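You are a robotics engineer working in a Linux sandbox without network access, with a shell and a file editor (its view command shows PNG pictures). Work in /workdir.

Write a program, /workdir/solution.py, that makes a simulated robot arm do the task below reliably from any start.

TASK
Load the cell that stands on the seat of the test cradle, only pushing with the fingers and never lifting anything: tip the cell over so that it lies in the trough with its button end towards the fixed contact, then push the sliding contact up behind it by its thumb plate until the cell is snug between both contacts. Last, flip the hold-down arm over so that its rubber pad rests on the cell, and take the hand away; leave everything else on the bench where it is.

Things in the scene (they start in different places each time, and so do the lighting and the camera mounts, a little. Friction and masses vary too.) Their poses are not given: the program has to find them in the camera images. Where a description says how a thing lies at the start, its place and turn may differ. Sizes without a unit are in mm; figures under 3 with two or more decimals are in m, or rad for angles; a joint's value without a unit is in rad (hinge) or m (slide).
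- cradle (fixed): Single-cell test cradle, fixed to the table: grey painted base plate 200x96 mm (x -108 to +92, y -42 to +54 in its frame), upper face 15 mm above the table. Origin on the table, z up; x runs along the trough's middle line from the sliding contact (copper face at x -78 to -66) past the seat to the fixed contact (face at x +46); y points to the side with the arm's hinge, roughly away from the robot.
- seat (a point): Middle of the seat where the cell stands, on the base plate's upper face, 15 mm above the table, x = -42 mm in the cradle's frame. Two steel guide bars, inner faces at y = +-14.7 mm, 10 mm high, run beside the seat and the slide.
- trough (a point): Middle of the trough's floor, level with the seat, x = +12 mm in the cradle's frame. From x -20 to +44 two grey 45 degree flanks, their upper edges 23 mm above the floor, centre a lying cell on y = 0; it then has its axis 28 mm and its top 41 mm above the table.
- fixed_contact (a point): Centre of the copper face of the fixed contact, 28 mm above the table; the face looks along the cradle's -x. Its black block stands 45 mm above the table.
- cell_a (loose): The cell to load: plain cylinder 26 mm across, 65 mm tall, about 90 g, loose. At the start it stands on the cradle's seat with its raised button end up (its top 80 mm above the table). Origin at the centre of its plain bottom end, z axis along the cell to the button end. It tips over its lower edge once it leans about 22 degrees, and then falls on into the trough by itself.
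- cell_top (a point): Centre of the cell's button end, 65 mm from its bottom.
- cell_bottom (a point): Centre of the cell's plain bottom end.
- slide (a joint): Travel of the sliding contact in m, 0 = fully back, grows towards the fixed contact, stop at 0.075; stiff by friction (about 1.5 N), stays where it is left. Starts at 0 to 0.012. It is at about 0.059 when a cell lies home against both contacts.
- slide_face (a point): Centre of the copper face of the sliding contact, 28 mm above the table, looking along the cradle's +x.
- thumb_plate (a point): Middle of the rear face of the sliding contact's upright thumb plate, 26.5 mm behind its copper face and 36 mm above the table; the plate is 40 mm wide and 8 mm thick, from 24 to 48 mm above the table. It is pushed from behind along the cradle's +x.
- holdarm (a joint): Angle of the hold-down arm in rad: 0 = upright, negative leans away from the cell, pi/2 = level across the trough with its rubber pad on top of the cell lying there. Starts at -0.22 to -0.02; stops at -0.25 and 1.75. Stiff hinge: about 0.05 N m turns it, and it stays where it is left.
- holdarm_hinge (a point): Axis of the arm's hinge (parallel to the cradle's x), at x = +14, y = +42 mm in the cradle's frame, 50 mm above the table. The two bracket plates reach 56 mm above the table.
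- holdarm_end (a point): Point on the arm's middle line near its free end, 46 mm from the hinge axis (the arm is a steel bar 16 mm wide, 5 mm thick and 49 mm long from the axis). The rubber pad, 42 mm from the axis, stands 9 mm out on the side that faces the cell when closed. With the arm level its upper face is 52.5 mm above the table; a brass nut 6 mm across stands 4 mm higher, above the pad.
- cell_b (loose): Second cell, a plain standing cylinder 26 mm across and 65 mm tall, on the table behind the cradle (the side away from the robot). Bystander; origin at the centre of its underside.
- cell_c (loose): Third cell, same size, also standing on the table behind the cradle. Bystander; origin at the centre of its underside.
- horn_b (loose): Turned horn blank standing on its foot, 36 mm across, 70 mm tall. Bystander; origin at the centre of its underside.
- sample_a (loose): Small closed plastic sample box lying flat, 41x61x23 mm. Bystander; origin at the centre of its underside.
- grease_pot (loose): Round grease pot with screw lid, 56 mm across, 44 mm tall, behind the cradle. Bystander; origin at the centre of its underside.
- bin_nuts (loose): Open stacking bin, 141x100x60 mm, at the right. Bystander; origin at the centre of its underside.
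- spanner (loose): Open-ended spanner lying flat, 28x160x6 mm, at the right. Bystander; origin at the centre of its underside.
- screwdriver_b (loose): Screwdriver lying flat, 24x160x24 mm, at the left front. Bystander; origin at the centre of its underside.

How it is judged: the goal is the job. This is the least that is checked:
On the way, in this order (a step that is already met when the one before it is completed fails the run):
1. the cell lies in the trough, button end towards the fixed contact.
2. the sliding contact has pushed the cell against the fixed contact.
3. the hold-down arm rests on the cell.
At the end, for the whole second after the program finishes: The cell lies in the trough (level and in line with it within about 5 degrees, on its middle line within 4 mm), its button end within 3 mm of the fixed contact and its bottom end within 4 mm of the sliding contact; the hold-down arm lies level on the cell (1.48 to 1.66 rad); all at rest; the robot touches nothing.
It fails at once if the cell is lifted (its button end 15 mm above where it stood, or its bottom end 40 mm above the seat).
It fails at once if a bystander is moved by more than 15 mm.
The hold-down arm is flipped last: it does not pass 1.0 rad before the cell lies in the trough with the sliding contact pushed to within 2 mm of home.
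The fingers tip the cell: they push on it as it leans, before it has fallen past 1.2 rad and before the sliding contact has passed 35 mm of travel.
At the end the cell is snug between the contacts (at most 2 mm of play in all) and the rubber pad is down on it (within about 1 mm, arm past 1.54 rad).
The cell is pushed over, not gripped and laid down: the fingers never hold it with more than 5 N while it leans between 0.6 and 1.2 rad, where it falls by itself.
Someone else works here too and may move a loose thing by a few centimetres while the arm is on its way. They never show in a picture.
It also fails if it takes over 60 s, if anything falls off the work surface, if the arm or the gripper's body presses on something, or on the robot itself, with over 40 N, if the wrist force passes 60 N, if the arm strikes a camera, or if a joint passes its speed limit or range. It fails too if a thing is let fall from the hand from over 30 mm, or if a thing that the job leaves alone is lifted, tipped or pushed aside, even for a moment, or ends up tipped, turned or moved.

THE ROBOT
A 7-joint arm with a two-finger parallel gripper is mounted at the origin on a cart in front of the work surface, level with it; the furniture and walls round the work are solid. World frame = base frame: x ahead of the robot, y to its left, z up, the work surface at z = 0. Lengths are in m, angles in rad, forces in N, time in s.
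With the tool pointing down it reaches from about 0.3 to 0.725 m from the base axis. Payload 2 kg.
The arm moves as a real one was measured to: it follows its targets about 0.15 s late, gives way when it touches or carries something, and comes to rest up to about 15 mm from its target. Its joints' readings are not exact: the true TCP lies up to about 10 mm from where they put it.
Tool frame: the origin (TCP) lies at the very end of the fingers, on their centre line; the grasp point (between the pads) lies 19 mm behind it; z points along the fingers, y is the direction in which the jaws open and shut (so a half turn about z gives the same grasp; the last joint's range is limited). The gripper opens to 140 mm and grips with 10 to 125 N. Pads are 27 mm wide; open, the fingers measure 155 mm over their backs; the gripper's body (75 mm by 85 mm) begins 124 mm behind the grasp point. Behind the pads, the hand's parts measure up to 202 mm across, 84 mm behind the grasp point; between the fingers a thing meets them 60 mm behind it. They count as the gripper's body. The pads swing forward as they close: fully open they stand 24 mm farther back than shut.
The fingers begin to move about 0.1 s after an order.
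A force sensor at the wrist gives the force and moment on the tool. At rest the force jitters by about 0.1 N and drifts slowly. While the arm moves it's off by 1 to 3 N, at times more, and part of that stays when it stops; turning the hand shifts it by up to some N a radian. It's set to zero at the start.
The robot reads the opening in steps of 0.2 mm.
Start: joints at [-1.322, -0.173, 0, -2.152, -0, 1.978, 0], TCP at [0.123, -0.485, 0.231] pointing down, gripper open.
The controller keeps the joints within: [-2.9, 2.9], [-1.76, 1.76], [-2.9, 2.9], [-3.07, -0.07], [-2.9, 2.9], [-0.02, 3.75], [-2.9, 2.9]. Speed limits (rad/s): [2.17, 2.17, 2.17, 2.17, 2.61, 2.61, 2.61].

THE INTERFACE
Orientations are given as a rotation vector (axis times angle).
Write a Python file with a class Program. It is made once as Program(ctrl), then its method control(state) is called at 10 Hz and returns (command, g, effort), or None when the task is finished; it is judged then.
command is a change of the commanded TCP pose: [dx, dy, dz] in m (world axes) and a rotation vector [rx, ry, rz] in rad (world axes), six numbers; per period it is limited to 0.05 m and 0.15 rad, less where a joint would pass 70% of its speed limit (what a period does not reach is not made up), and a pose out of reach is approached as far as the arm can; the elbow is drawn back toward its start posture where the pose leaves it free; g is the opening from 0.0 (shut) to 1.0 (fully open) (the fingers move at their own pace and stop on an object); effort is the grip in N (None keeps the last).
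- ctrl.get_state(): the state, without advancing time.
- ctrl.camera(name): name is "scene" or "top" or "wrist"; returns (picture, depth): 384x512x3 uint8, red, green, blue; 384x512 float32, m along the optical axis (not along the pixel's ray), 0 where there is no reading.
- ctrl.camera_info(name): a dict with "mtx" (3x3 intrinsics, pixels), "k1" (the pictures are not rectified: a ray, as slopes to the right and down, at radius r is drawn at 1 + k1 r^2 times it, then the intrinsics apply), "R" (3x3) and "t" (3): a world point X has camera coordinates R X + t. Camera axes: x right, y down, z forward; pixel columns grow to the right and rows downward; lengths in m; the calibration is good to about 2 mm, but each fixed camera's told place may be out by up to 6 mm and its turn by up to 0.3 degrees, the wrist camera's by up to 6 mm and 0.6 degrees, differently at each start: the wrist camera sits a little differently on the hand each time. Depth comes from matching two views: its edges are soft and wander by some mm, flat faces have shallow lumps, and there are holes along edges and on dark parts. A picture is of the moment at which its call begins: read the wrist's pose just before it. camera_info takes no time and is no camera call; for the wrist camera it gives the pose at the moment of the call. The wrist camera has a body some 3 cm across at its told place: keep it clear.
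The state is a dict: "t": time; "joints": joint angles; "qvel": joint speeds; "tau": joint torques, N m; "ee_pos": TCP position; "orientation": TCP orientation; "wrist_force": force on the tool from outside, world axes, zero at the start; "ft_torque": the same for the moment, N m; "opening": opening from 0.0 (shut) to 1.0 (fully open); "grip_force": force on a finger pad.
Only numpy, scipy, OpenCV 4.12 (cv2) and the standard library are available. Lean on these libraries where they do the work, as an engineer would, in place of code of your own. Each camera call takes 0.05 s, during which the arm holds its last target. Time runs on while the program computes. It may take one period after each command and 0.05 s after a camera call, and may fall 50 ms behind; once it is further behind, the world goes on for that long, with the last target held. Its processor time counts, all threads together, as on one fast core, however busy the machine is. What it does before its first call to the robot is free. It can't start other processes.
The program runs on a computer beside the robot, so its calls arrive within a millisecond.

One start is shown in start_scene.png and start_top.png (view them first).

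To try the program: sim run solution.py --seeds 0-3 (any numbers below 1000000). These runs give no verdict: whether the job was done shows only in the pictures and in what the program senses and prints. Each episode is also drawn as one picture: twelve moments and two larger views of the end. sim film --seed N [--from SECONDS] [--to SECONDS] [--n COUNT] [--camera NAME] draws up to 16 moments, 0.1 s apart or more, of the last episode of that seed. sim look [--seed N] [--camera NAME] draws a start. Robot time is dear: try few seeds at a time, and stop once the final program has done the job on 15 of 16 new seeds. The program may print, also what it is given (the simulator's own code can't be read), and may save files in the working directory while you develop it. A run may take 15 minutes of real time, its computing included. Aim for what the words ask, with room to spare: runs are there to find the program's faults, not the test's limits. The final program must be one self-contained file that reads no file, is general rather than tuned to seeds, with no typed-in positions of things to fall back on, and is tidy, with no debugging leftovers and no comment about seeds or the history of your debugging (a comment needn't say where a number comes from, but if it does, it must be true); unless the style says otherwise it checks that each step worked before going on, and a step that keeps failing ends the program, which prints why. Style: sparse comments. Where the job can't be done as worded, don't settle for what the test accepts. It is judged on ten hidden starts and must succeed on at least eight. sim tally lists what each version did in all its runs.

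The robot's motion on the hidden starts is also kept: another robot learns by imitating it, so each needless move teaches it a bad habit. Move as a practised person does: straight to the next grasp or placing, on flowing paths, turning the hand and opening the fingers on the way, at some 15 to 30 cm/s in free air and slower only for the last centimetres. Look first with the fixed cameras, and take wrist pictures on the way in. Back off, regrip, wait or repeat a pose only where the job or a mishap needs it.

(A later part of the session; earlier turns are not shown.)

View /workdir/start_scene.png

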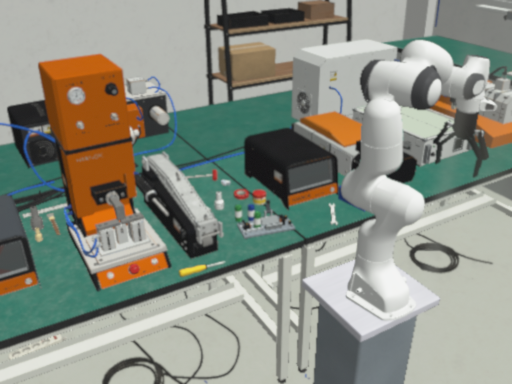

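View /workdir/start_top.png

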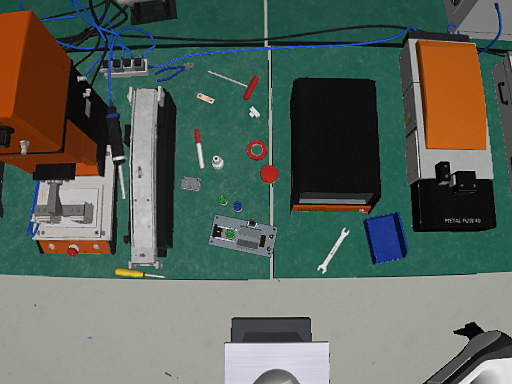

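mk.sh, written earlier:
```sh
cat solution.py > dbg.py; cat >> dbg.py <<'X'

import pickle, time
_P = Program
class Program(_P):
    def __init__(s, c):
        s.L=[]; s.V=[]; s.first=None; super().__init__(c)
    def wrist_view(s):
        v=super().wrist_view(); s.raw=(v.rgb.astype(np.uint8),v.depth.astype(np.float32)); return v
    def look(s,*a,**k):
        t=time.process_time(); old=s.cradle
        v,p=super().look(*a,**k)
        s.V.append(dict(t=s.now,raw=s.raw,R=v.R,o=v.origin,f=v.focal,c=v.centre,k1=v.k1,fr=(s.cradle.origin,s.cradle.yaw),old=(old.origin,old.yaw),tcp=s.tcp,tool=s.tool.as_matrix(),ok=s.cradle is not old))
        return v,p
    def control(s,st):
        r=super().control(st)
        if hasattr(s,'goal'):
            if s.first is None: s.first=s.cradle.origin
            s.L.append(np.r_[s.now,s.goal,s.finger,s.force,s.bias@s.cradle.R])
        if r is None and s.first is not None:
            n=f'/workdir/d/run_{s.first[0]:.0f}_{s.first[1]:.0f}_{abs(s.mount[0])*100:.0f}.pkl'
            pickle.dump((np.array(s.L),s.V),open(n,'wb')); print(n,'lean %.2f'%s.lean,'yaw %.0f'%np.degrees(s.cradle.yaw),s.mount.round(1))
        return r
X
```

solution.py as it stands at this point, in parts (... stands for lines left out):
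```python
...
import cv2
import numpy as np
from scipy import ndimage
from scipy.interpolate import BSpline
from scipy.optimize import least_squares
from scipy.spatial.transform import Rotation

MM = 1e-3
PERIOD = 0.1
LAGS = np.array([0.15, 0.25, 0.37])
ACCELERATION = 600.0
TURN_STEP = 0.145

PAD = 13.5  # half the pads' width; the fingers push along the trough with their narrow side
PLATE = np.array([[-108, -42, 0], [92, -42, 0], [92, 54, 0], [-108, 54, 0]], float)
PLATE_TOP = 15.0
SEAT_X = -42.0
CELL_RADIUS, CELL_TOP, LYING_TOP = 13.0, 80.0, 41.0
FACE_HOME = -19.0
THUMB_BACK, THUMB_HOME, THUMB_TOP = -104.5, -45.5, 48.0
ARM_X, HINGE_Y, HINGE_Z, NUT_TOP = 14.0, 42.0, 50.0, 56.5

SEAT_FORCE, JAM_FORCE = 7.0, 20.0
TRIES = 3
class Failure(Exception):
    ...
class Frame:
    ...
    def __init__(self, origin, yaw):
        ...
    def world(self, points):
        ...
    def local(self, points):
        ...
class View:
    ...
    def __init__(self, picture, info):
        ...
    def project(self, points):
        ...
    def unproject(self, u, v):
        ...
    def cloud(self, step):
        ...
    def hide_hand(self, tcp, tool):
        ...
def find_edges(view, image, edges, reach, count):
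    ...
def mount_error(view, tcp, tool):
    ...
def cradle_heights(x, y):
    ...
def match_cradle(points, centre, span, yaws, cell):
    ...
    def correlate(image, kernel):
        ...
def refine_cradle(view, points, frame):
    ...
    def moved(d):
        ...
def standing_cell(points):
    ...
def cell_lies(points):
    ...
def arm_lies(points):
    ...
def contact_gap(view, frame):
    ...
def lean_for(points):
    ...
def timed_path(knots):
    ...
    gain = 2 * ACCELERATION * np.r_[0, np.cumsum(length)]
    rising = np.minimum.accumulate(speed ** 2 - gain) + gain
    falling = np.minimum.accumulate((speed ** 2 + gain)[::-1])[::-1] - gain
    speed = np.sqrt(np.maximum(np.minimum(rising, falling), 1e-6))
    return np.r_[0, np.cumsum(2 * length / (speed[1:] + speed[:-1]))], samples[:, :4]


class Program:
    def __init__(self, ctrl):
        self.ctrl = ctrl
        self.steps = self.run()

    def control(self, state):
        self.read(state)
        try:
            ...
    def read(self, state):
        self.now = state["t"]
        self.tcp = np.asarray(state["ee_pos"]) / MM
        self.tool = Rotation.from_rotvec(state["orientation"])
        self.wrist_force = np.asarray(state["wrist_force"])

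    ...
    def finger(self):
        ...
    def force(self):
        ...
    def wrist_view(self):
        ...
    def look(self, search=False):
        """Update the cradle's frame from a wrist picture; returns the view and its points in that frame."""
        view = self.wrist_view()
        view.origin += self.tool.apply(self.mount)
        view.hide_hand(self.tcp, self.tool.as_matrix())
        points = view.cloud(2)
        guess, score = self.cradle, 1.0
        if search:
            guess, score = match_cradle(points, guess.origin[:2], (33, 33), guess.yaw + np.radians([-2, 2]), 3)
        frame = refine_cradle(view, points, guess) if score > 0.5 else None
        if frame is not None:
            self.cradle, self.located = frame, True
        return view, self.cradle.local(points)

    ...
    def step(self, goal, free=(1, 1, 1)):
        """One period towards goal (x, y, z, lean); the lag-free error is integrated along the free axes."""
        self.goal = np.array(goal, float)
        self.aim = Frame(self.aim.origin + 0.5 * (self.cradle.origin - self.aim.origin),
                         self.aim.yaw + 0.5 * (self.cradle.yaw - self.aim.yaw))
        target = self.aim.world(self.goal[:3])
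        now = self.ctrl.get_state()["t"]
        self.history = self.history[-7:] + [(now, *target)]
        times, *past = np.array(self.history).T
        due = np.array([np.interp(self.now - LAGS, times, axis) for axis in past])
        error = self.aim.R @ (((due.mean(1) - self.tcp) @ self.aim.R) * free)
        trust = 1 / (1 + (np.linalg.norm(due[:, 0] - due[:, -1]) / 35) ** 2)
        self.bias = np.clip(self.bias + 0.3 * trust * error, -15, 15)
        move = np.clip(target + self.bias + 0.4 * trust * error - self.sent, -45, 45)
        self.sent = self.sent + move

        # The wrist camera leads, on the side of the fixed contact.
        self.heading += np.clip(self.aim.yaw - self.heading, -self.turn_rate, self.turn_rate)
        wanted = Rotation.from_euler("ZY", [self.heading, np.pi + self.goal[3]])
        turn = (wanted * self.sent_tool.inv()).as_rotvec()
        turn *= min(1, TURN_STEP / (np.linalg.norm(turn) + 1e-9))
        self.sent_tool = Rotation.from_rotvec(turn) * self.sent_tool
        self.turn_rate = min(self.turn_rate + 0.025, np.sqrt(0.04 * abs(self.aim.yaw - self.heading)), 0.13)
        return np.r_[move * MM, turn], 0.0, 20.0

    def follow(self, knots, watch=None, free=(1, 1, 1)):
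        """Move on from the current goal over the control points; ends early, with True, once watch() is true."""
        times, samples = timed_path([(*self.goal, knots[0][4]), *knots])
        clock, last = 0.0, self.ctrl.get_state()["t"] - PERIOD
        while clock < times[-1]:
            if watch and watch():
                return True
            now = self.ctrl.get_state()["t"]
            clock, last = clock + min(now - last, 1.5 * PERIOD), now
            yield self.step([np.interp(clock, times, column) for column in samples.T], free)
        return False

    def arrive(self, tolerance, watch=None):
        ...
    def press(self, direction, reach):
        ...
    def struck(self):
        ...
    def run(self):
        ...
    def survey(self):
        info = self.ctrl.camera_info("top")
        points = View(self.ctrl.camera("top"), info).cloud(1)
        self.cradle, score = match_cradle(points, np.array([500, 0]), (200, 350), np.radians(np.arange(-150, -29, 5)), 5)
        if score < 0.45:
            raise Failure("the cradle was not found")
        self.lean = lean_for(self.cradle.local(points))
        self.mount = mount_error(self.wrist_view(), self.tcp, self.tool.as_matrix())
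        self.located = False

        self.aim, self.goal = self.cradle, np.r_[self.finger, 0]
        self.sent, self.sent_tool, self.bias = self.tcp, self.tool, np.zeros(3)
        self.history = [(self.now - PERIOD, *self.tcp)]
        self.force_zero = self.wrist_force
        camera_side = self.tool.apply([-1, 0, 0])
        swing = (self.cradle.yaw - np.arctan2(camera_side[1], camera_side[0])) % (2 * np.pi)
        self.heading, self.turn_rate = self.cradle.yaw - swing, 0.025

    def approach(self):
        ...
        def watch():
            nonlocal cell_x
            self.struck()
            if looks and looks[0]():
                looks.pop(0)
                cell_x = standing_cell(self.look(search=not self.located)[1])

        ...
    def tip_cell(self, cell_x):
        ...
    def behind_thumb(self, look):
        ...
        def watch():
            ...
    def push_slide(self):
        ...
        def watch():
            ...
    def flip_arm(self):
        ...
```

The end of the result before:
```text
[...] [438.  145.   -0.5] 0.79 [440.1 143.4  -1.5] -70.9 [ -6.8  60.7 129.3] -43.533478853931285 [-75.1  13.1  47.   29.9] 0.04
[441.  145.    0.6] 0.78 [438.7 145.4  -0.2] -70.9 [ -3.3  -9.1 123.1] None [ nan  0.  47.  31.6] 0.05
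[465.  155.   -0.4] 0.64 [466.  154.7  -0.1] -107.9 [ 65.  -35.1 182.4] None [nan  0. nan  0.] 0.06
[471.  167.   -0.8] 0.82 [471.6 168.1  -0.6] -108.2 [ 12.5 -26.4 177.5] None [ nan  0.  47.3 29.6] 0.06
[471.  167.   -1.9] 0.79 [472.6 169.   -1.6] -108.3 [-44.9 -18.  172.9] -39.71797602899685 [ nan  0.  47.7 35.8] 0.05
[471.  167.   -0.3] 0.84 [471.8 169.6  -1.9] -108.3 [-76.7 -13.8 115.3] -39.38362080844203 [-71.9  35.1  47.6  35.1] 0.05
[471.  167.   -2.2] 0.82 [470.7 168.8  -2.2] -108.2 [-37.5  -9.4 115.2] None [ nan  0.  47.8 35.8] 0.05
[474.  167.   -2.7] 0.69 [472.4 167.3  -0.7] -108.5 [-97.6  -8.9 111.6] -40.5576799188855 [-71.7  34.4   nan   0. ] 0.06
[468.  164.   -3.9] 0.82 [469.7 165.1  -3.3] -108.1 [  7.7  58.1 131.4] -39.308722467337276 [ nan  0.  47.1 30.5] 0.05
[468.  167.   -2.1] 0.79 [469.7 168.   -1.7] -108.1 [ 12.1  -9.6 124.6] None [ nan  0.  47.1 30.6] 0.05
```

```bash
cd /workdir; sed -i 's/search=not self.located/search=True/; s/if score > 0.5 else/if score > 0.6 else/' solution.py; sh mk.sh; sim run dbg.py --seeds 0-1
cat > show.py <<'E'
import sys,pickle,numpy as np,cv2
np.set_printoptions(precision=1,suppress=True,linewidth=170,formatter={'float':lambda x:'%6.1f'%x})
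rows=[]
for f in sys.argv[2:]:
    L,V=pickle.load(open(f,'rb'))
    if sys.argv[1]=='log':
        for l in L[20:]: print('%5.2f'%l[0],l[1:4],l[5:8],l[8:11],l[11:14])
    for v in V: print(' look %.1f'%v['t'],v['ok'],v['fr'][0]-v['old'][0],'%.1f'%np.degrees(v['fr'][1]-v['old'][1]))
    rows.append([v['raw'][0][:256,90:370,::-1] for v in V])
n=max(map(len,rows))
cv2.imwrite('d/a.png',np.vstack([np.hstack(r+[r[0]*0]*(n-len(r))) for r in rows]))
E
python3 show.py log $(ls -t d/run*|head -1) ; python3 show.py x d/run*
```

View /workdir/d/a.png

```text
seed 0: ran (14.1 s, 0.05 s of it while the program computed)
  peaks (forces smoothed over 0.04 s; joint_speed as a share of its limit): {'wrist_N': 11.75, 'joint_speed': 0.33}
  printed:
    slide False [-57.66818886   0.2177595   35.38005122] [-4.30267667  1.97132619 -0.74270866]
    gap [(np.float64(-15.242834100233006), np.float32(35.816902)), (np.float64(53.83647200041248), np.float32(35.70848))]
    arm True [16.84927352 -4.68145012 56.38011815] [ 1.86828096 -2.50026453 11.70379193]
    end True [(np.float64(-21.996677660752937), np.float32(31.857773)), (np.float64(48.02004709099559), np.float32(35.82845))]
    Done: the cell is loaded and held down.
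    /workdir/d/run_460_170_313.pkl lean 0.24 yaw -108 [-3.1  1.6  4.7]
seed 1: ran (14.15 s)
  peaks (forces smoothed over 0.04 s; joint_speed as a share of its limit): {'wrist_N': 10.57, 'joint_speed': 0.36}
  printed:
    slide True [-58.35080353   0.1308483   34.73259556] [-7.0756285   1.63410934 -1.83693657]
    gap [(np.float64(-20.75304311018538), np.float32(31.803726)), (np.float64(48.027650009088696), np.float32(32.770172))]
    arm True [14.48256543 -4.14930417 55.09627367] [-0.74545272 -3.95615462  8.58836878]
    end True [(np.float64(-21.78774605586057), np.float32(32.76111)), (np.float64(47.75516643425458), np.float32(27.419449))]
    Done: the cell is loaded and held down.
    /workdir/d/run_425_155_204.pkl lean 0.09 yaw -71 [-2.  -3.8  3.7]
seed 0 drawn, picture: /workdir/pics/film_10_0.png
seed 1 drawn, picture: /workdir/pics/film_10_1.png
2 run
 2.10 [  99.1 -154.3  192.0] [ 146.4 -203.1  199.4] [  -2.3    1.2   -0.1] [  -4.4   -1.0    0.7]
 2.20 [  78.7 -136.4  190.0] [ 124.3 -188.8  197.1] [  -3.4    2.5   -2.4] [  -3.8   -0.5    0.6]
 2.30 [  58.6 -118.8  188.1] [ 104.7 -172.4  194.6] [  -2.2    2.4    0.0] [  -3.4    0.1    0.5]
 2.40 [  38.8 -101.6  186.2] [  85.9 -154.5  192.9] [  -0.6    0.1    2.0] [  -3.0    0.7    0.3]
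 2.50 [  19.6  -84.8  184.3] [  66.8 -136.0  191.7] [  -2.9    1.7    0.1] [  -2.8    1.2    0.1]
 2.60 [   1.2  -68.8  182.3] [  46.8 -117.5  190.1] [  -3.9   -0.6    0.9] [  -2.5    1.7   -0.1]
 2.70 [ -16.2  -53.8  180.0] [  26.1  -99.5  188.1] [  -0.4   -0.6    1.5] [  -2.1    2.1   -0.3]
 2.80 [ -32.6  -39.7  177.5] [   5.6  -82.4  185.6] [  -1.8   -1.0    2.3] [  -1.5    2.5   -0.5]
 2.90 [ -47.8  -26.8  174.4] [ -13.2  -66.7  182.9] [  -3.4   -1.0   -0.0] [  -0.8    2.9   -0.7]
 3.00 [ -67.5  -10.6  167.3] [ -40.2  -64.9  177.7] [  -2.3   -2.2   -0.5] [  -0.2    3.3   -0.8]
 3.15 [ -76.0   -3.6  158.9] [ -60.7  -46.6  172.6] [  -3.2   -0.2    0.4] [   0.4    4.1   -0.9]
 3.25 [ -80.0    0.0  141.6] [ -68.6  -34.2  170.3] [  -3.2    0.2   -1.3] [   0.7    5.1   -1.2]
 3.40 [ -79.6    0.0  128.3] [ -78.5  -13.9  161.8] [  -2.1    0.3    1.1] [   1.0    5.7   -1.9]
 3.50 [ -79.2    0.0  115.7] [ -80.6   -6.9  150.0] [  -2.9   -0.4    0.4] [   1.2    6.1   -2.3]
 3.60 [ -78.8    0.0  103.8] [ -81.2   -3.5  133.9] [  -1.9   -0.5   -2.2] [   1.4    6.3   -2.0]
 3.70 [ -78.4    0.0   92.6] [ -81.3   -1.5  118.7] [  -1.9   -0.7   -1.8] [   1.6    6.4   -1.2]
 3.80 [ -78.0    0.0   82.2] [ -80.6   -0.6  106.1] [  -1.8    0.6   -0.4] [   1.8    6.4   -0.3]
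 3.90 [ -77.7    0.0   73.1] [ -79.8   -0.4   96.2] [  -2.7   -1.3   -0.5] [   2.0    6.4    0.3]
 4.00 [ -77.5    0.0   69.4] [ -78.9   -0.5   87.8] [  -2.7   -0.8   -0.9] [   2.1    6.5    0.4]
 4.10 [ -77.5    0.0   69.0] [ -78.3   -0.7   79.6] [  -2.5   -1.0   -0.6] [   2.2    6.7    0.4]
 4.20 [ -74.5    0.0   69.1] [ -77.9   -0.8   72.7] [  -1.6   -1.1   -0.7] [   2.3    6.9    0.6]
 4.30 [ -68.5    0.0   69.8] [ -77.9   -0.1   69.2] [  -2.7   -0.3   -0.5] [   2.5    6.9    0.9]
 4.40 [ -62.8    0.0   71.3] [ -76.7    0.6   68.7] [  -3.1   -0.8    0.9] [   3.0    6.8    1.0]
 4.50 [ -56.9    0.0   72.6] [ -72.4    1.3   68.8] [  -3.2   -0.3    0.6] [   3.3    6.4    1.3]
 4.60 [ -51.0    0.0   73.6] [ -65.4    2.4   68.9] [  -1.8    0.1    1.1] [   3.2    5.8    1.7]
 4.70 [ -45.0    0.0   74.4] [ -58.7    3.6   69.6] [  -1.2   -0.3   -0.9] [   2.8    4.8    2.3]
 4.80 [ -40.2    0.0   75.0] [ -53.3    5.1   71.3] [  -2.4   -0.2    0.3] [   2.5    3.5    2.7]
 4.90 [ -39.8    0.0   75.0] [ -48.4    6.1   73.1] [  -2.6   -0.5    0.1] [   2.4    1.8    2.9]
 5.00 [ -42.8    0.0   75.0] [ -43.5    5.5   74.1] [  -1.6   -1.2    0.6] [   2.3    0.3    3.0]
 5.10 [ -51.8    0.0   75.2] [ -40.2    3.4   74.5] [  -2.1   -0.1   -0.3] [   1.9   -0.7    3.1]
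 5.20 [ -66.8    0.0   75.3] [ -40.7    1.0   74.5] [  -1.7   -0.6   -0.0] [   1.3   -1.0    3.3]
 5.30 [ -84.4    0.0   75.3] [ -45.5   -0.4   74.8] [  -0.7   -1.3    0.3] [   0.4   -0.9    3.4]
 5.40 [-101.6    0.0   74.9] [ -56.8   -1.3   75.2] [  -0.7   -1.1   -0.8] [  -0.1   -0.7    3.4]
 5.50 [-116.3    0.0   73.4] [ -73.6   -3.2   75.4] [  -0.9   -1.1   -0.0] [  -0.3   -0.2    3.3]
 5.60 [-125.8    0.0   65.4] [ -93.2   -4.2   77.0] [  -3.5   -0.2   -1.1] [  -0.3    0.6    3.2]
 5.75 [-126.2    0.0   55.8] [-114.2   -6.1   77.7] [  -4.6   -0.0   -0.3] [  -0.2    2.1    2.3]
 5.85 [-125.9    0.0   46.4] [-120.4   -5.9   76.0] [  -2.5   -1.0    0.8] [  -0.6    3.7    0.5]
 5.95 [-125.5    0.0   38.3] [-123.6   -4.5   68.6] [  -3.3   -1.8    0.3] [  -0.9    4.9   -1.3]
 6.05 [-125.3    0.0   35.1] [-124.4   -2.9   55.8] [  -0.7   -0.2    1.6] [  -1.4    5.6   -2.1]
 6.15 [-125.3    0.0   35.0] [-124.8   -1.7   41.5] [  -2.5    0.2   -0.8] [  -1.6    6.1   -1.4]
 6.25 [-122.3    0.0   35.0] [-125.0   -1.2   30.9] [   0.0    0.0    0.0] [  -1.6    6.4    0.8]
 6.35 [-114.6    0.0   35.0] [-125.0   -0.8   28.0] [   1.0   -1.8   -0.6] [  -1.6    6.7    3.1]
 6.45 [-106.7    0.0   35.0] [-124.7    2.4   30.7] [   0.6    0.1   -0.4] [  -1.6    6.0    4.3]
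 6.55 [ -98.8    0.0   35.0] [-121.6    6.4   34.8] [  -0.8   -0.5    1.0] [  -1.6    4.4    4.4]
 6.65 [ -91.1    0.0   35.0] [-115.7    9.4   37.5] [   1.3   -0.3    1.1] [  -1.6    2.1    3.7]
 6.75 [ -83.5    0.0   35.0] [-108.7    9.3   37.5] [  -0.3    1.8    2.0] [  -1.6   -0.1    3.1]
 6.85 [ -76.5    0.0   35.0] [-102.8    7.7   36.7] [  -1.7    1.7    0.7] [  -1.6   -2.0    2.7]
 6.95 [ -70.2    0.0   35.0] [ -96.0    4.7   35.3] [  -2.0   -0.0    1.6] [  -1.6   -3.2    2.6]
 7.05 [ -64.8    0.0   35.0] [ -88.9    2.3   34.5] [  -0.7    2.0   -0.1] [  -1.6   -3.7    2.8]
 7.15 [ -60.2    0.0   35.0] [ -82.2    1.0   34.3] [  -2.6    1.5    0.1] [  -1.6   -4.0    3.0]
 7.25 [ -57.2    0.0   35.0] [ -76.1    0.7   34.3] [  -0.8    0.7   -0.8] [  -1.6   -4.2    3.1]
 7.35 [ -57.0    0.0   35.0] [ -70.9    0.7   34.3] [  -0.4   -0.6    0.2] [  -1.6   -4.4    3.3]
 7.45 [ -55.5    0.0   35.0] [ -67.0    0.6   34.3] [  -0.6    1.1    0.1] [  -1.6   -4.6    3.5]
 7.55 [ -54.0    0.0   35.0] [ -65.2    0.6   34.3] [  -0.4    0.6   -0.5] [  -1.6   -4.7    3.7]
 7.65 [ -52.5    0.0   35.0] [ -64.6    0.4   34.4] [  -0.6    0.8   -0.6] [  -1.6   -4.8    3.9]
 7.75 [ -51.0    0.0   35.0] [ -63.5    0.2   34.6] [  -0.1    0.6    0.1] [  -1.6   -4.9    4.0]
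 7.85 [ -49.5    0.0   35.0] [ -62.0    0.1   34.6] [  -1.8    0.8   -1.0] [  -1.6   -5.0    4.2]
 7.95 [ -48.0    0.0   35.0] [ -60.6    0.1   34.6] [  -0.8    1.6   -0.7] [  -1.6   -5.0    4.3]
 8.05 [ -46.5    0.0   35.0] [ -59.2    0.1   34.7] [  -1.8    0.7   -1.1] [  -1.6   -5.0    4.4]
 8.15 [ -45.0    0.0   35.0] [ -58.6    0.1   34.7] [  -2.4    1.7   -1.0] [  -1.6   -5.0    4.5]
 8.25 [ -43.5    0.0   35.0] [ -58.5    0.1   34.7] [  -4.3    1.5   -1.8] [  -1.6   -5.1    4.5]
 8.35 [ -42.0    0.0   35.0] [ -58.4    0.1   34.7] [  -5.6    1.5   -1.6] [  -1.6   -5.1    4.6]
 8.45 [ -59.8    0.1   37.6] [ -58.4    0.1   34.7] [  -7.1    1.6   -1.8] [   2.5   -5.1    4.7]
 8.55 [ -62.6    0.8   46.1] [ -58.4    0.1   34.7] [  -7.1    1.5   -1.9] [   6.1   -5.2    4.9]
 8.65 [ -63.4    2.9   59.2] [ -58.8    0.3   35.0] [  -0.9   -0.8   -1.4] [   7.7   -5.2    5.5]
 8.75 [ -62.0    6.1   71.1] [ -58.7    0.9   38.1] [  -0.6   -0.1   -2.4] [   8.0   -5.2    6.7]
 8.85 [ -58.3   13.7   79.7] [ -58.5    2.4   47.4] [   1.6   -0.9   -1.2] [   7.3   -5.3    7.7]
 8.95 [ -47.5   35.8   87.1] [ -57.4    7.0   64.5] [   0.2   -1.5   -0.8] [   6.6   -5.4    7.6]
 9.10 [ -38.1   51.6   88.3] [ -55.7   14.1   88.0] [   1.0   -1.6    1.3] [   6.4   -4.9    5.9]
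 9.20 [ -24.9   62.9   88.6] [ -51.3   22.2   95.8] [  -0.3   -0.8    1.9] [   6.6   -4.0    4.1]
 9.30 [  -9.2   69.3   88.3] [ -42.3   37.0  100.1] [  -0.5    0.3    1.8] [   6.6   -3.2    2.3]
 9.40 [   4.3   71.6   87.6] [ -29.4   52.4   98.0] [  -0.7   -0.6   -0.1] [   6.4   -2.8    0.9]
 9.50 [  12.0   72.0   87.1] [ -13.2   64.1   91.6] [   0.5    0.0   -0.6] [   5.7   -2.9    0.4]
 9.60 [  14.0   72.0   87.0] [   2.9   70.3   85.1] [   0.4    0.2    0.5] [   4.3   -3.1    0.9]
 9.70 [  14.0   72.0   87.0] [  14.0   72.3   82.1] [   2.6    0.5    0.3] [   2.3   -3.3    2.2]
 9.80 [  14.0   72.0   87.0] [  16.7   72.4   82.9] [   1.5   -1.2    1.2] [   0.7   -3.5    3.4]
 9.90 [  14.0   69.0   87.0] [  14.6   73.1   84.6] [   0.0    0.0    0.0] [   0.4   -3.8    4.2]
10.00 [  14.0   61.3   87.0] [  11.9   73.3   86.1] [  -0.6    1.1    0.1] [   1.1   -4.4    4.4]
10.10 [  14.0   53.3   87.0] [  11.2   72.3   87.1] [   0.3    1.1    0.2] [   1.9   -5.2    4.4]
10.20 [  14.0   45.3   87.0] [  11.2   69.1   87.3] [  -0.4    1.7    1.6] [   2.6   -6.4    4.3]
10.30 [  14.0   37.3   87.0] [  11.9   61.4   85.9] [   1.5    2.5    0.4] [   3.1   -7.3    4.6]
10.40 [  14.0   29.3   86.9] [  12.6   51.6   85.6] [  -0.8    2.5    0.1] [   3.4   -7.7    4.9]
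10.50 [  14.0   21.4   86.1] [  12.4   41.8   86.6] [   0.1    3.1   -1.4] [   3.8   -7.7    5.0]
10.60 [  14.0   13.9   84.0] [  12.7   32.3   87.6] [   0.2    3.7   -0.7] [   4.1   -7.3    4.8]
10.70 [  14.0    7.6   79.8] [  13.0   23.4   88.3] [   0.0    1.7    1.2] [   4.3   -6.7    4.3]
10.80 [  14.0    2.8   74.5] [  13.3   14.2   87.5] [  -1.7    1.3    0.4] [   4.5   -5.6    3.6]
10.90 [  14.0    0.2   68.9] [  13.5    4.9   84.6] [  -0.7    1.0    2.3] [   4.6   -4.0    2.9]
11.00 [  14.0   -0.6   63.6] [  13.6   -1.4   79.5] [   0.8    0.1    2.0] [   4.7   -2.0    2.3]
11.10 [  14.0   -0.9   59.1] [  13.5   -4.7   73.9] [  -0.6    0.2    1.2] [   4.9   -0.1    1.8]
11.20 [  14.0   -1.0   55.3] [  13.5   -6.3   69.7] [  -1.3   -0.5    2.2] [   5.0    1.7    1.0]
11.30 [  14.0   -1.0   54.5] [  13.6   -7.6   65.5] [  -2.4   -1.5    2.1] [   5.1    3.6    0.0]
11.40 [  14.0   -1.0   53.0] [  13.7   -8.0   60.7] [  -0.1   -0.6    0.7] [   5.2    5.6    0.0]
11.50 [  14.0   -1.0   51.5] [  14.3   -5.5   56.1] [  -0.2   -0.9    1.2] [   5.1    7.0    0.0]
11.60 [  14.0   -1.0   50.0] [  14.4   -4.3   55.3] [  -0.7   -1.5    3.1] [   5.0    8.0    0.0]
11.70 [  14.0   -1.0   48.5] [  14.5   -4.3   55.2] [  -0.4   -2.2    4.5] [   4.8    8.9    0.0]
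11.80 [  14.0   -1.0   47.0] [  14.5   -4.3   55.1] [  -0.5   -2.9    6.2] [   4.7    9.9    0.0]
11.90 [  13.9   -0.9   58.1] [  14.5   -4.1   55.1] [  -0.7   -4.0    8.6] [   4.5   10.9   -1.7]
12.00 [  13.0   -1.2   67.0] [  14.4   -4.0   55.1] [   0.3   -5.1    8.8] [   4.4   11.8   -3.2]
12.10 [  10.1   -2.4   81.2] [  14.5   -3.7   55.3] [  -0.1   -2.4    1.2] [   4.2   12.4   -3.4]
12.20 [   5.5   -4.6   96.4] [  14.1    1.6   58.5] [  -0.8   -0.2    0.5] [   4.0   11.8   -2.6]
12.30 [  -0.3   -7.5  112.0] [  12.8   11.3   65.6] [   0.6    1.9    0.2] [   3.7    9.4   -1.0]
12.40 [  -6.9  -10.9  127.7] [   9.4   16.0   77.3] [   1.2    1.6    0.5] [   3.4    6.5    0.6]
12.50 [ -12.0  -13.4  138.6] [   4.2   13.1   94.5] [  -0.6   -0.0    1.8] [   3.2    3.7    1.8]
12.60 [ -14.6  -14.8  144.1] [  -1.7    6.2  115.1] [  -1.1    0.6    1.3] [   3.0    1.5    2.3]
12.70 [ -15.0  -15.0  145.0] [  -7.5   -0.7  135.0] [  -0.4   -0.6    4.4] [   2.8   -0.6    1.4]
12.80 [ -15.0  -15.0  145.0] [ -12.9   -6.6  146.4] [  -0.3    0.3    2.3] [   2.8   -0.6    1.4]
 look 3.0 True [  15.4   -6.4    2.4] -0.6
 look 3.2 True [   0.3    0.1   -0.7] -0.3
 look 5.6 True [  -0.6   -2.0   -1.3] 0.1
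 look 8.9 True [  -1.3    0.3   -0.5] -0.1
 look 12.8 True [   0.4   -1.2    0.8] -0.0
 look 3.0 True [  15.4   -6.4    2.4] -0.6
 look 3.2 True [   0.3    0.1   -0.7] -0.3
 look 5.6 True [  -0.6   -2.0   -1.3] 0.1
 look 8.9 True [  -1.3    0.3   -0.5] -0.1
 look 12.8 True [   0.4   -1.2    0.8] -0.0
 look 3.2 True [  12.0   -1.1   -2.3] 1.8
 look 3.6 True [   0.7    0.4   -0.9] -0.1
 look 5.8 True [  -1.6   -1.4    0.2] -0.0
 look 9.5 True [   0.8    5.7   -0.6] 0.2
 look 12.8 True [  -0.9   -5.0    0.8] -0.1
```

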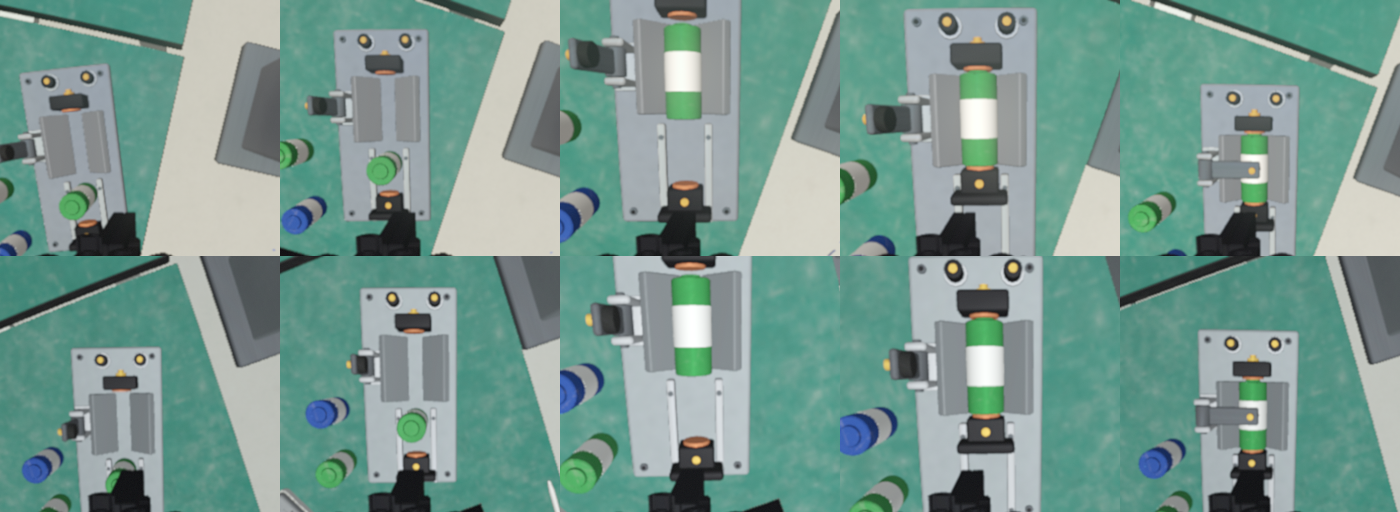

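```bash
cd /workdir; cat > kin.py <<'E'
import numpy as np
from scipy.spatial.transform import Rotation
DH=[(0,.333,0),(0,0,-1),(0,.316,1),(.0825,0,1),(-.0825,.384,-1),(0,0,1),(.088,0,1)]
def axes(q):
    R,p,Z,O=np.eye(3),np.zeros(3),[],[]
    for (a,d,s),t in zip(DH,q):
        p=p+R[:,0]*a;R=R@Rotation.from_euler('XZ',[s*np.pi/2,t]).as_matrix();p=p+R[:,2]*d
        Z.append(R[:,2]);O.append(p)
    return np.array(Z),np.array(O),R,p
def jac(q,tcp):
    Z,O,_,_=axes(q);return np.vstack([np.cross(Z,tcp-O).T,Z.T])
E
cat > t4.py <<'E'
from kin import *
import pickle,cv2
np.set_printoptions(precision=2,suppress=True,linewidth=170)
im=np.full((1400,1600,3),255,np.uint8)
for n,f in enumerate(('dry426_154','dry462_170')):
    log,_,b=pickle.load(open(f'd/{f}.pkl','rb'))
    st=log[50][0];_,_,R,p=axes(st['joints']);print(R.T@(st['ee_pos']-p)*1e3)
    E=[];Q=[]
    for (st,_,_),(_,q,r) in zip(log[1:],log):
        J=jac(st['joints'],st['ee_pos']);e=np.r_[q-st['ee_pos'],(Rotation.from_rotvec(r)*Rotation.from_rotvec(st['orientation']).inv()).as_rotvec()]
        E.append(np.linalg.pinv(J)@e);Q.append(st['qvel'])
    E=np.array(E)[36:];Q=np.array(Q)[36:]
    for j in range(7):
        y0=100+200*j;x=np.arange(len(E))*7+800*n
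        for k in (-20,-10,0,10,20): cv2.line(im,(0,y0+k*4),(1600,y0+k*4),(200,200,200) if k else (0,0,0))
        for y,c in ((E[:,j],(255,0,0)),(Q[:,j]*.15,(0,160,0)),(E[:,j]-Q[:,j]*.15,(0,0,255))):
            cv2.polylines(im,[np.c_[x,y0-np.clip(y*4000,-99,99)].astype(np.int32)],False,c,1+(c[2]>0))
cv2.imwrite('d/a.png',im)
E
python3 t4.py
```

View /workdir/d/a.png

```text
[  0.    -0.   350.87]
[  0.    -0.   350.87]
```

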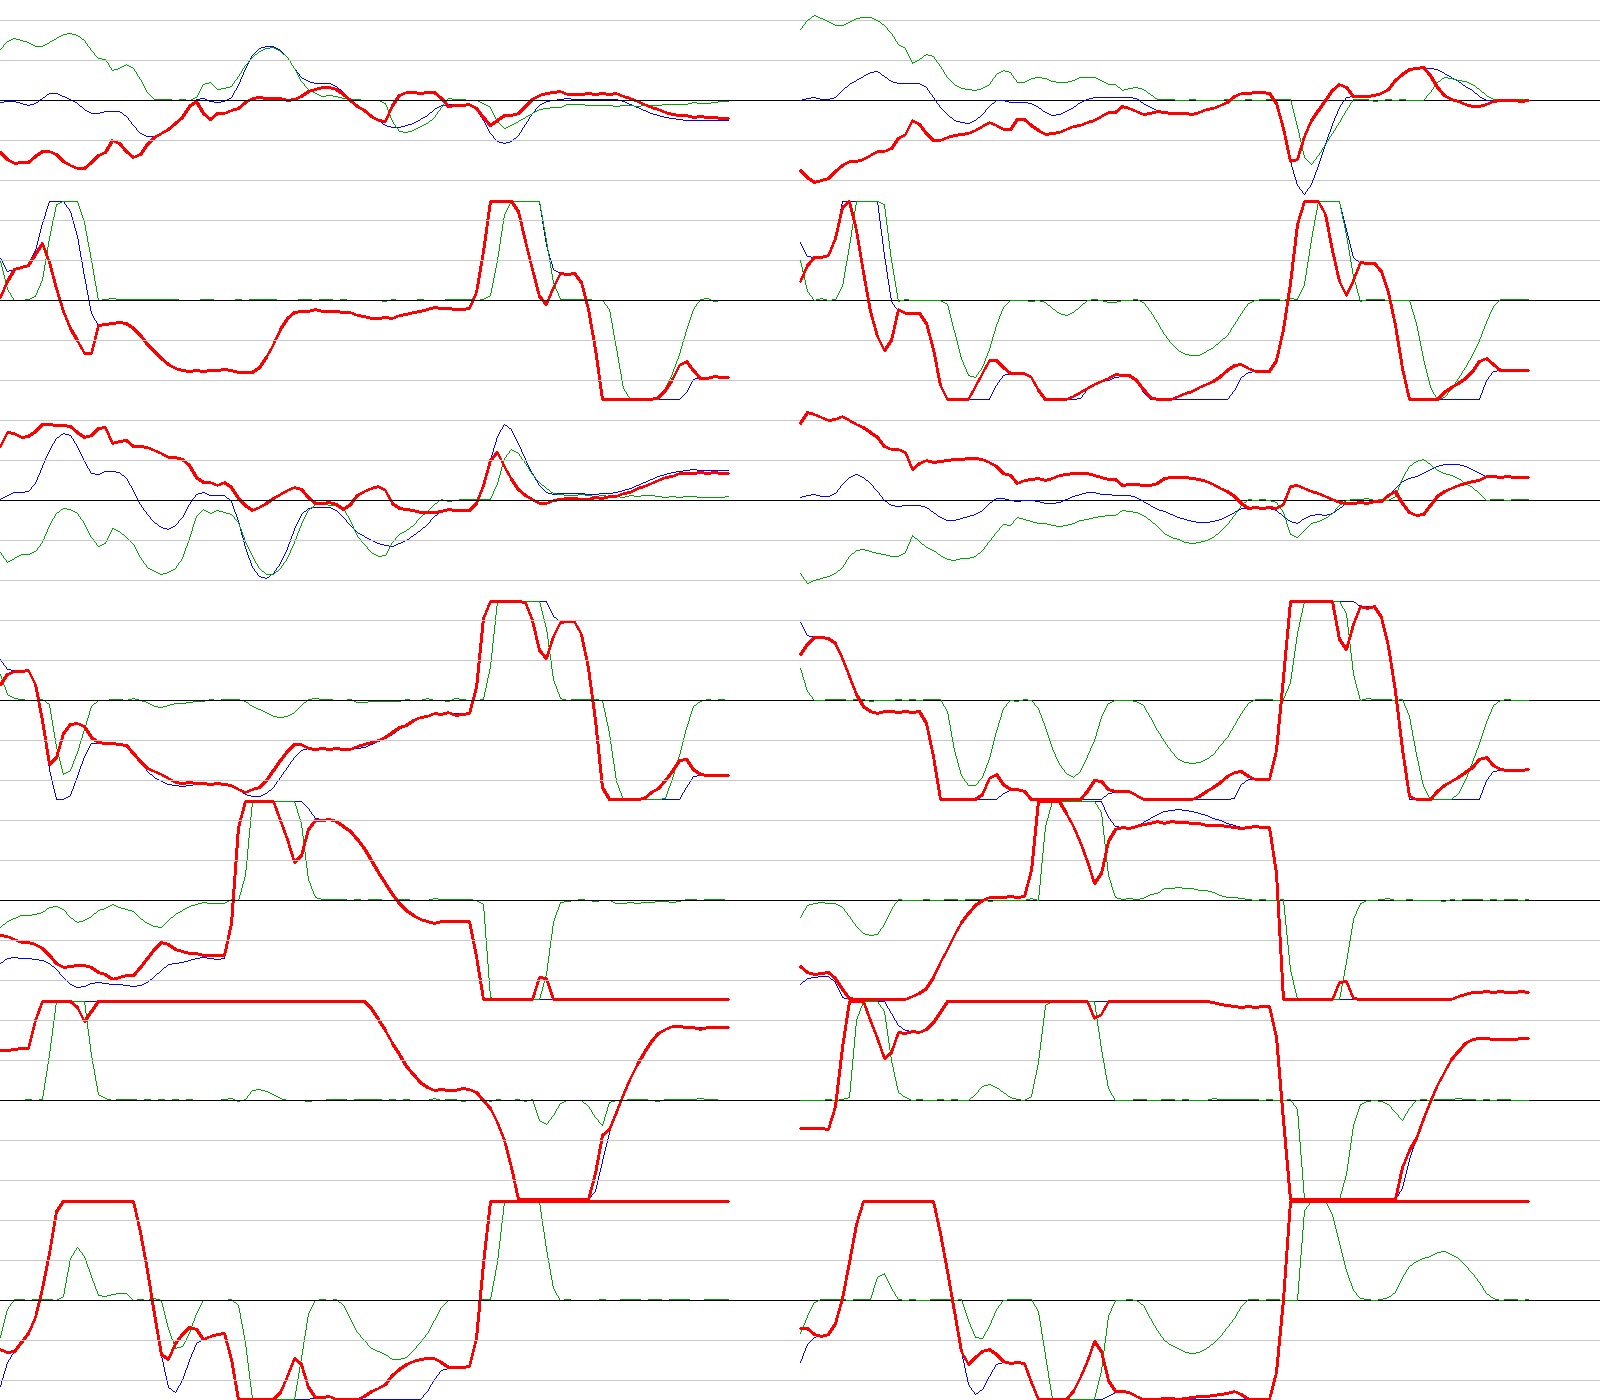

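```bash
cd /workdir; cat > t5.py <<'E'
from kin import *
import pickle,cv2
np.set_printoptions(precision=3,suppress=True,linewidth=170)
for n,f in enumerate(('dry426_154','dry462_170')):
    log,_,b=pickle.load(open(f'd/{f}.pkl','rb'))
    E=[];Q=[];T=[]
    for (st,_,_),(_,q,r) in zip(log[1:],log):
        J=jac(st['joints'],st['ee_pos']);e=np.r_[q-st['ee_pos'],(Rotation.from_rotvec(r)*Rotation.from_rotvec(st['orientation']).inv()).as_rotvec()]
        E.append(np.linalg.pinv(J)@e);Q.append(st['qvel']);T.append(st['t'])
    E=np.array(E);Q=np.array(Q);T=np.array(T);A=np.gradient(Q,T,axis=0);ok=np.r_[False,np.diff(T)<.12]
    for j in range(7):
        m=(abs(Q[:,j])>.015)&ok&(T>(4 if j in(0,2) else 0))
        X=np.c_[np.sign(Q[m,j]),Q[m,j],A[m,j],np.ones(m.sum())]
        c=np.linalg.lstsq(X,E[m,j])[0];print(j+1,c,(Q[m,j]>0).sum(),(Q[m,j]<0).sum(),np.std(X@c-E[m,j]).round(4))
    print(np.array([l[0]['joints'] for l in log[::15]]))
E
python3 t5.py
```

```text
1 [ 0.003  0.016  0.011 -0.002] 36 14 0.0049
2 [ 0.012  0.211  0.019 -0.009] 30 29 0.008
3 [-0.001  0.134  0.003  0.005] 8 55 0.0071
4 [ 0.012  0.208  0.017 -0.002] 20 40 0.0054
5 [ 0.009  0.195  0.009 -0.005] 22 38 0.0071
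6 [0.019 0.135 0.006 0.004] 18 10 0.0116
7 [0.019 0.228 0.007 0.004] 13 58 0.0119
[[-1.322 -0.17   0.    -2.151  0.     1.979  0.   ]
 [-0.955 -0.659  0.094 -2.627  0.053  1.952 -0.615]
 [ 0.017 -0.501  0.31  -2.576  0.182  2.091 -1.313]
 [ 0.24  -0.248  0.239 -2.405  0.088  2.145 -1.496]
 [ 0.339 -0.164  0.141 -2.451  0.049  2.265 -1.464]
 [ 0.382 -0.164  0.043 -2.459  0.131  2.269 -1.57 ]
 [ 0.424 -0.164 -0.036 -2.472  0.328  2.27  -1.738]
 [ 0.391 -0.164 -0.087 -2.473  0.328  2.27  -1.816]
 [ 0.36  -0.019 -0.042 -2.259  0.026  2.259 -1.634]
 [ 0.347 -0.178 -0.033 -2.447  0.021  2.25  -1.634]]
1 [ 0.004  0.051  0.017 -0.006] 55 8 0.0035
2 [ 0.013  0.205  0.019 -0.006] 29 49 0.0067
3 [ 0.005 -0.011 -0.     0.003] 11 69 0.0028
4 [ 0.019  0.192  0.016 -0.002] 22 58 0.0041
5 [ 0.019  0.168  0.009 -0.006] 31 25 0.0067
6 [ 0.022  0.189  0.009 -0.006] 28 13 0.0123
7 [0.027 0.213 0.01  0.005] 23 58 0.0127
[[-1.322 -0.17   0.    -2.151 -0.     1.978 -0.   ]
 [-0.952 -0.62   0.153 -2.598  0.087  1.97  -0.352]
 [-0.132 -0.286  0.438 -2.379  0.149  2.12  -0.686]
 [ 0.12  -0.018  0.323 -2.161  0.023  2.134 -0.783]
 [ 0.254  0.076  0.188 -2.177 -0.001  2.229 -0.773]
 [ 0.304  0.016  0.104 -2.272  0.093  2.332 -0.867]
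 [ 0.338 -0.005  0.055 -2.343  0.302  2.466 -1.044]
 [ 0.338 -0.081 -0.002 -2.428  0.315  2.466 -1.112]
 [ 0.286  0.026 -0.036 -2.205  0.027  2.253 -1.005]
 [ 0.309 -0.093  0.016 -2.352  0.027  2.245 -0.93 ]]
```

```bash
cd /workdir; python3 - <<'E'
s=open('solution.py').read()
def rep(a,b):
    global s
    assert a in s,a
    s=s.replace(a,b)
rep('''TURN_STEP = 0.145
''','''TURN_STEP = 0.145
LINKS = [(0, 333, 0), (0, 0, -90), (0, 316, 90), (82.5, 0, 90), (-82.5, 384, -90), (0, 0, 90), (88, 0, 90)]
DEAD_BAND = np.array([0.004, 0.013, 0.004, 0.014, 0.014, 0.018, 0.018])  # rad by which friction holds each joint back
KI, KP, EPS = 0.25, 0.3, 0.004
''')
rep('''class Program:
''','''def jacobian(joints, tcp):
    R, p, columns = np.eye(3), np.zeros(3), []
    for (a, d, twist), angle in zip(LINKS, joints):
        p = p + a * R[:, 0]
        R = R @ Rotation.from_euler("XZ", [np.radians(twist), angle]).as_matrix()
        p = p + d * R[:, 2]
        columns.append(np.r_[np.cross(R[:, 2], tcp - p), R[:, 2]])
    return np.array(columns).T


class Servo:
    """Turns a moving target into commands, making up for the joints' friction and for what error remains."""

    def __init__(self, now, tcp, tool):
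        self.history = [(now - PERIOD, *tcp)]
        self.sent, self.sent_tool, self.last_tool = tcp, tool, tool
        self.bias, self.drag = np.zeros(3), np.zeros(7)

    def error(self, when, tcp):
        """Where the lagging arm should be, less where it is; and how far to trust that, which is less at speed."""
        times, *past = np.array(self.history).T
        due = np.array([np.interp(when - LAGS, times, axis) for axis in past])
        return due.mean(1) - tcp, 1 / (1 + (np.linalg.norm(due[:, 0] - due[:, -1]) / 30) ** 2)

    def command(self, now, target, tool, error, J):
        twist = np.r_[target - self.history[-1][1:], (tool * self.last_tool.inv()).as_rotvec()]
        self.history, self.last_tool = self.history[-7:] + [(now, *target)], tool
        self.drag = np.clip(self.drag + np.linalg.pinv(J) @ twist / EPS, -1, 1)
        lead = J @ (DEAD_BAND * self.drag)
        self.bias = np.clip(self.bias + KI * error, -15, 15)
        move = np.clip(target + lead[:3] + self.bias + KP * error - self.sent, -45, 45)
        turn = (Rotation.from_rotvec(lead[3:]) * tool * self.sent_tool.inv()).as_rotvec()
        turn *= min(1, TURN_STEP / (np.linalg.norm(turn) + 1e-9))
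        self.sent, self.sent_tool = self.sent + move, Rotation.from_rotvec(turn) * self.sent_tool
        return np.r_[move * MM, turn]


class Program:
''')
a=s.index('        target = self.aim.world(self.goal[:3])');b=s.index('    def follow')
s=s[:a]+'''        left = self.aim.yaw - self.heading
        self.turn_rate = min(self.turn_rate + 0.025, np.sqrt(0.04 * abs(left)), 0.13)
        self.heading += np.clip(left, -self.turn_rate, self.turn_rate)
        tool = Rotation.from_euler("ZY", [self.heading, np.pi + self.goal[3]])  # camera on the fixed contact's side
        error, trust = self.servo.error(self.now, self.tcp)
        error = trust * self.aim.R @ ((error @ self.aim.R) * free)
        command = self.servo.command(self.ctrl.get_state()["t"], self.aim.world(self.goal[:3]), tool, error,
                                     jacobian(self.joints, self.tcp))
        return command, 0.0, 20.0

'''+s[b:]
rep('''        self.now = state["t"]
''','''        self.now, self.joints = state["t"], state["joints"]
''')
rep('''        self.sent, self.sent_tool, self.bias = self.tcp, self.tool, np.zeros(3)
        self.history = [(self.now - PERIOD, *self.tcp)]
''','''        self.servo = Servo(self.now, self.tcp, self.tool)
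''')
rep("self.cradle.yaw - swing, 0.025","self.cradle.yaw - swing, 0.0")
open('solution.py','w').write(s)
E
sed -i 's/s.bias@/s.servo.bias@/' mk.sh
cat > mock.py <<'E'
import solution as S, numpy as np, sys
from kin import *
from multiprocessing import Pool
Q0=np.array([-1.322,-.173,0,-2.152,0,1.978,0])
def fk(q):
    Z,O,R,p=axes(q);p=p+R[:,2]*.35087;return p,R@OFF,np.vstack([np.cross(Z,p-O).T,Z.T])
OFF=np.eye(3);OFF=fk(Q0)[1].T@Rotation.from_rotvec([-2.47834922,1.927479,0.0038]).as_matrix()
class C:
    def __init__(s,r):
        s.q=Q0.copy();s.qc=Q0.copy();s.v=np.zeros(7);s.t=0;s.p,s.R,_=fk(Q0)
        s.d=np.array([.005,.014,.005,.016,.016,.022,.024])*r.uniform(.7,1.3,7);s.off=np.array([0,-.007,0,-.002,-.004,0,0])+r.normal(0,.002,7)
    def get_state(s):
        p,R,_=fk(s.q);return dict(t=s.t,joints=s.q,ee_pos=p,orientation=Rotation.from_matrix(R).as_rotvec(),wrist_force=np.zeros(3))
    def cmd(s,c):
        s.p=s.p+c[:3];s.R=Rotation.from_rotvec(c[3:]).as_matrix()@s.R
        for i in range(2):
            p,R,J=fk(s.qc);Ji=np.linalg.pinv(J)
            s.qc=s.qc+Ji@np.r_[s.p-p,Rotation.from_matrix(s.R@R.T).as_rotvec()]+(i==0)*.05*(np.eye(7)-Ji@J)@(Q0-s.qc)*[0,0,1,0,0,0,0]*0
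        s.adv(.1)
    def adv(s,T):
        a=np.array([.017,.019,.015,.017,.009,.008,.009])
        for _ in range(int(round(T/.005))):
            v=s.v+.005*(s.qc-s.off-s.q-.2*s.v)/a;f=.005*s.d/a
            s.v=np.sign(v)*np.maximum(abs(v)-f,0);s.q=s.q+.005*s.v
        s.t+=T
class P(S.Program):
    def run(s):
        s.aim=s.cradle;s.goal=np.r_[s.finger,0];s.servo=S.Servo(s.now,s.tcp,s.tool);s.force_zero=np.zeros(3)
        c=s.tool.apply([-1,0,0]);s.heading=s.cradle.yaw-(s.cradle.yaw-np.arctan2(c[1],c[0]))%(2*np.pi);s.turn_rate=0;s.located=True
        s.ph=0;yield from s.approach()
        s.ph=1;yield from s.tip_cell(-42)
        s.ph=2;yield from s.push_slide()
        s.ph=3;yield from s.flip_arm()
    def look(s,search=False):
        s.ctrl.adv(.05)
        if search and not s.seen: s.seen=1;s.cradle=S.Frame(s.cradle.origin+s.r.normal(0,7,3)*[1,1,.4],s.cradle.yaw)
        return None,None
    def press(s,*a,**k): return True;yield
S.standing_cell=lambda p:-42;S.cell_lies=S.arm_lies=lambda p:True;S.contact_gap=lambda *a:69;S.print=lambda *a:None
def one(a):
    i,kw=a
    for k,v in kw.items(): setattr(S,k,v)
    r=np.random.default_rng(i);c=C(r);p=P(c);p.r=r;p.seen=0;p.lean=r.choice([0,0,.1,.22]);p.cradle=S.Frame([r.uniform(420,490),r.uniform(75,175),0],np.radians(r.uniform(-112,-68)));L=[]
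    while (o:=p.control(c.get_state())) is not None: L.append(np.r_[p.ph,p.finger,c.t]);c.cmd(o[0])
    L=np.array(L);ph,x,y,z,t=L.T
    m1=(ph==1)&(np.arange(len(L))<np.argmax(x*(ph==1)-999*(ph!=1)))&(x>-70);m2=(ph==2)&(x<-62)&(z<45)&(x>-118)
    m3=(ph==3)&(y>25)&(y<62);m4=(ph==3)&(z<70)
    return [abs(y[m1]).max(),abs(z[m1]-72).max(),abs(y[m2]).max(),abs(z[m2]-35).max(),z[ph<3].min(),abs(z[m3]-87).max(),abs(y[m4]+1).max(),t[-1]]
if __name__=='__main__':
  np.set_printoptions(precision=1,suppress=True,linewidth=170)
  D=S.DEAD_BAND;base=dict(KI=.25,KP=.3,EPS=.004,DEAD_BAND=D,LAGS=S.LAGS)
  for kw in eval(sys.argv[1]):
    with Pool(4) as p: R=np.array(p.map(one,[(i,{**base,**kw}) for i in range(16)]))
    print(kw,'\n  ',R.mean(0),R.max(0),R[:,4].min().round(1))
E
export OMP_NUM_THREADS=1 OPENBLAS_NUM_THREADS=1; time python3 mock.py "[dict(DEAD_BAND=0*D,KI=.3,KP=.4),{},dict(KI=.15),dict(KI=.1,KP=.5),dict(KI=.2,KP=.7),dict(EPS=.002),dict(EPS=.008),dict(LAGS=np.array([.19,.25,.31])),dict(LAGS=np.array([.19,.25,.31]),KI=.15,KP=.6)]"
```

```text
{'DEAD_BAND': array([0., 0., 0., 0., 0., 0., 0.]), 'KI': 0.3, 'KP': 0.4} 
   [ 3.5  6.   5.6  8.3 30.6  5.4  3.  11.8] [ 5.2  8.7 10.9  9.5 33.2 10.6  4.1 12.3] 27.3
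{} 
   [ 2.8  3.5  4.3  7.3 32.6  1.9  2.3 11.3] [ 9.3  7.4  9.8  9.8 34.7  3.8  4.6 12.2] 28.7
multiprocessing.pool.RemoteTraceback: 
"""
Traceback (most recent call last):
  File "/workdir/mock.py", line 48, in one
    return [abs(y[m1]).max(),abs(z[m1]-72).max(),abs(y[m2]).max(),abs(z[m2]-35).max(),z[ph<3].min(),abs(z[m3]-87).max(),abs(y[m4]+1).max(),t[-1]]
            ~~~~~~~~~~~~~~^^
ValueError: zero-size array to reduction operation maximum which has no identity
"""

The above exception was the direct cause of the following exception:

Traceback (most recent call last):
  File "/workdir/mock.py", line 53, in <module>
    with Pool(4) as p: R=np.array(p.map(one,[(i,{**base,**kw}) for i in range(16)]))
                                  ~~~~~^^^^^^^^^^^^^^^^^^^^^^^^^^^^^^^^^^^^^^^^^^^^
ValueError: zero-size array to reduction operation maximum which has no identity

real	0m8.082s
user	0m27.480s
sys	0m0.378s
```

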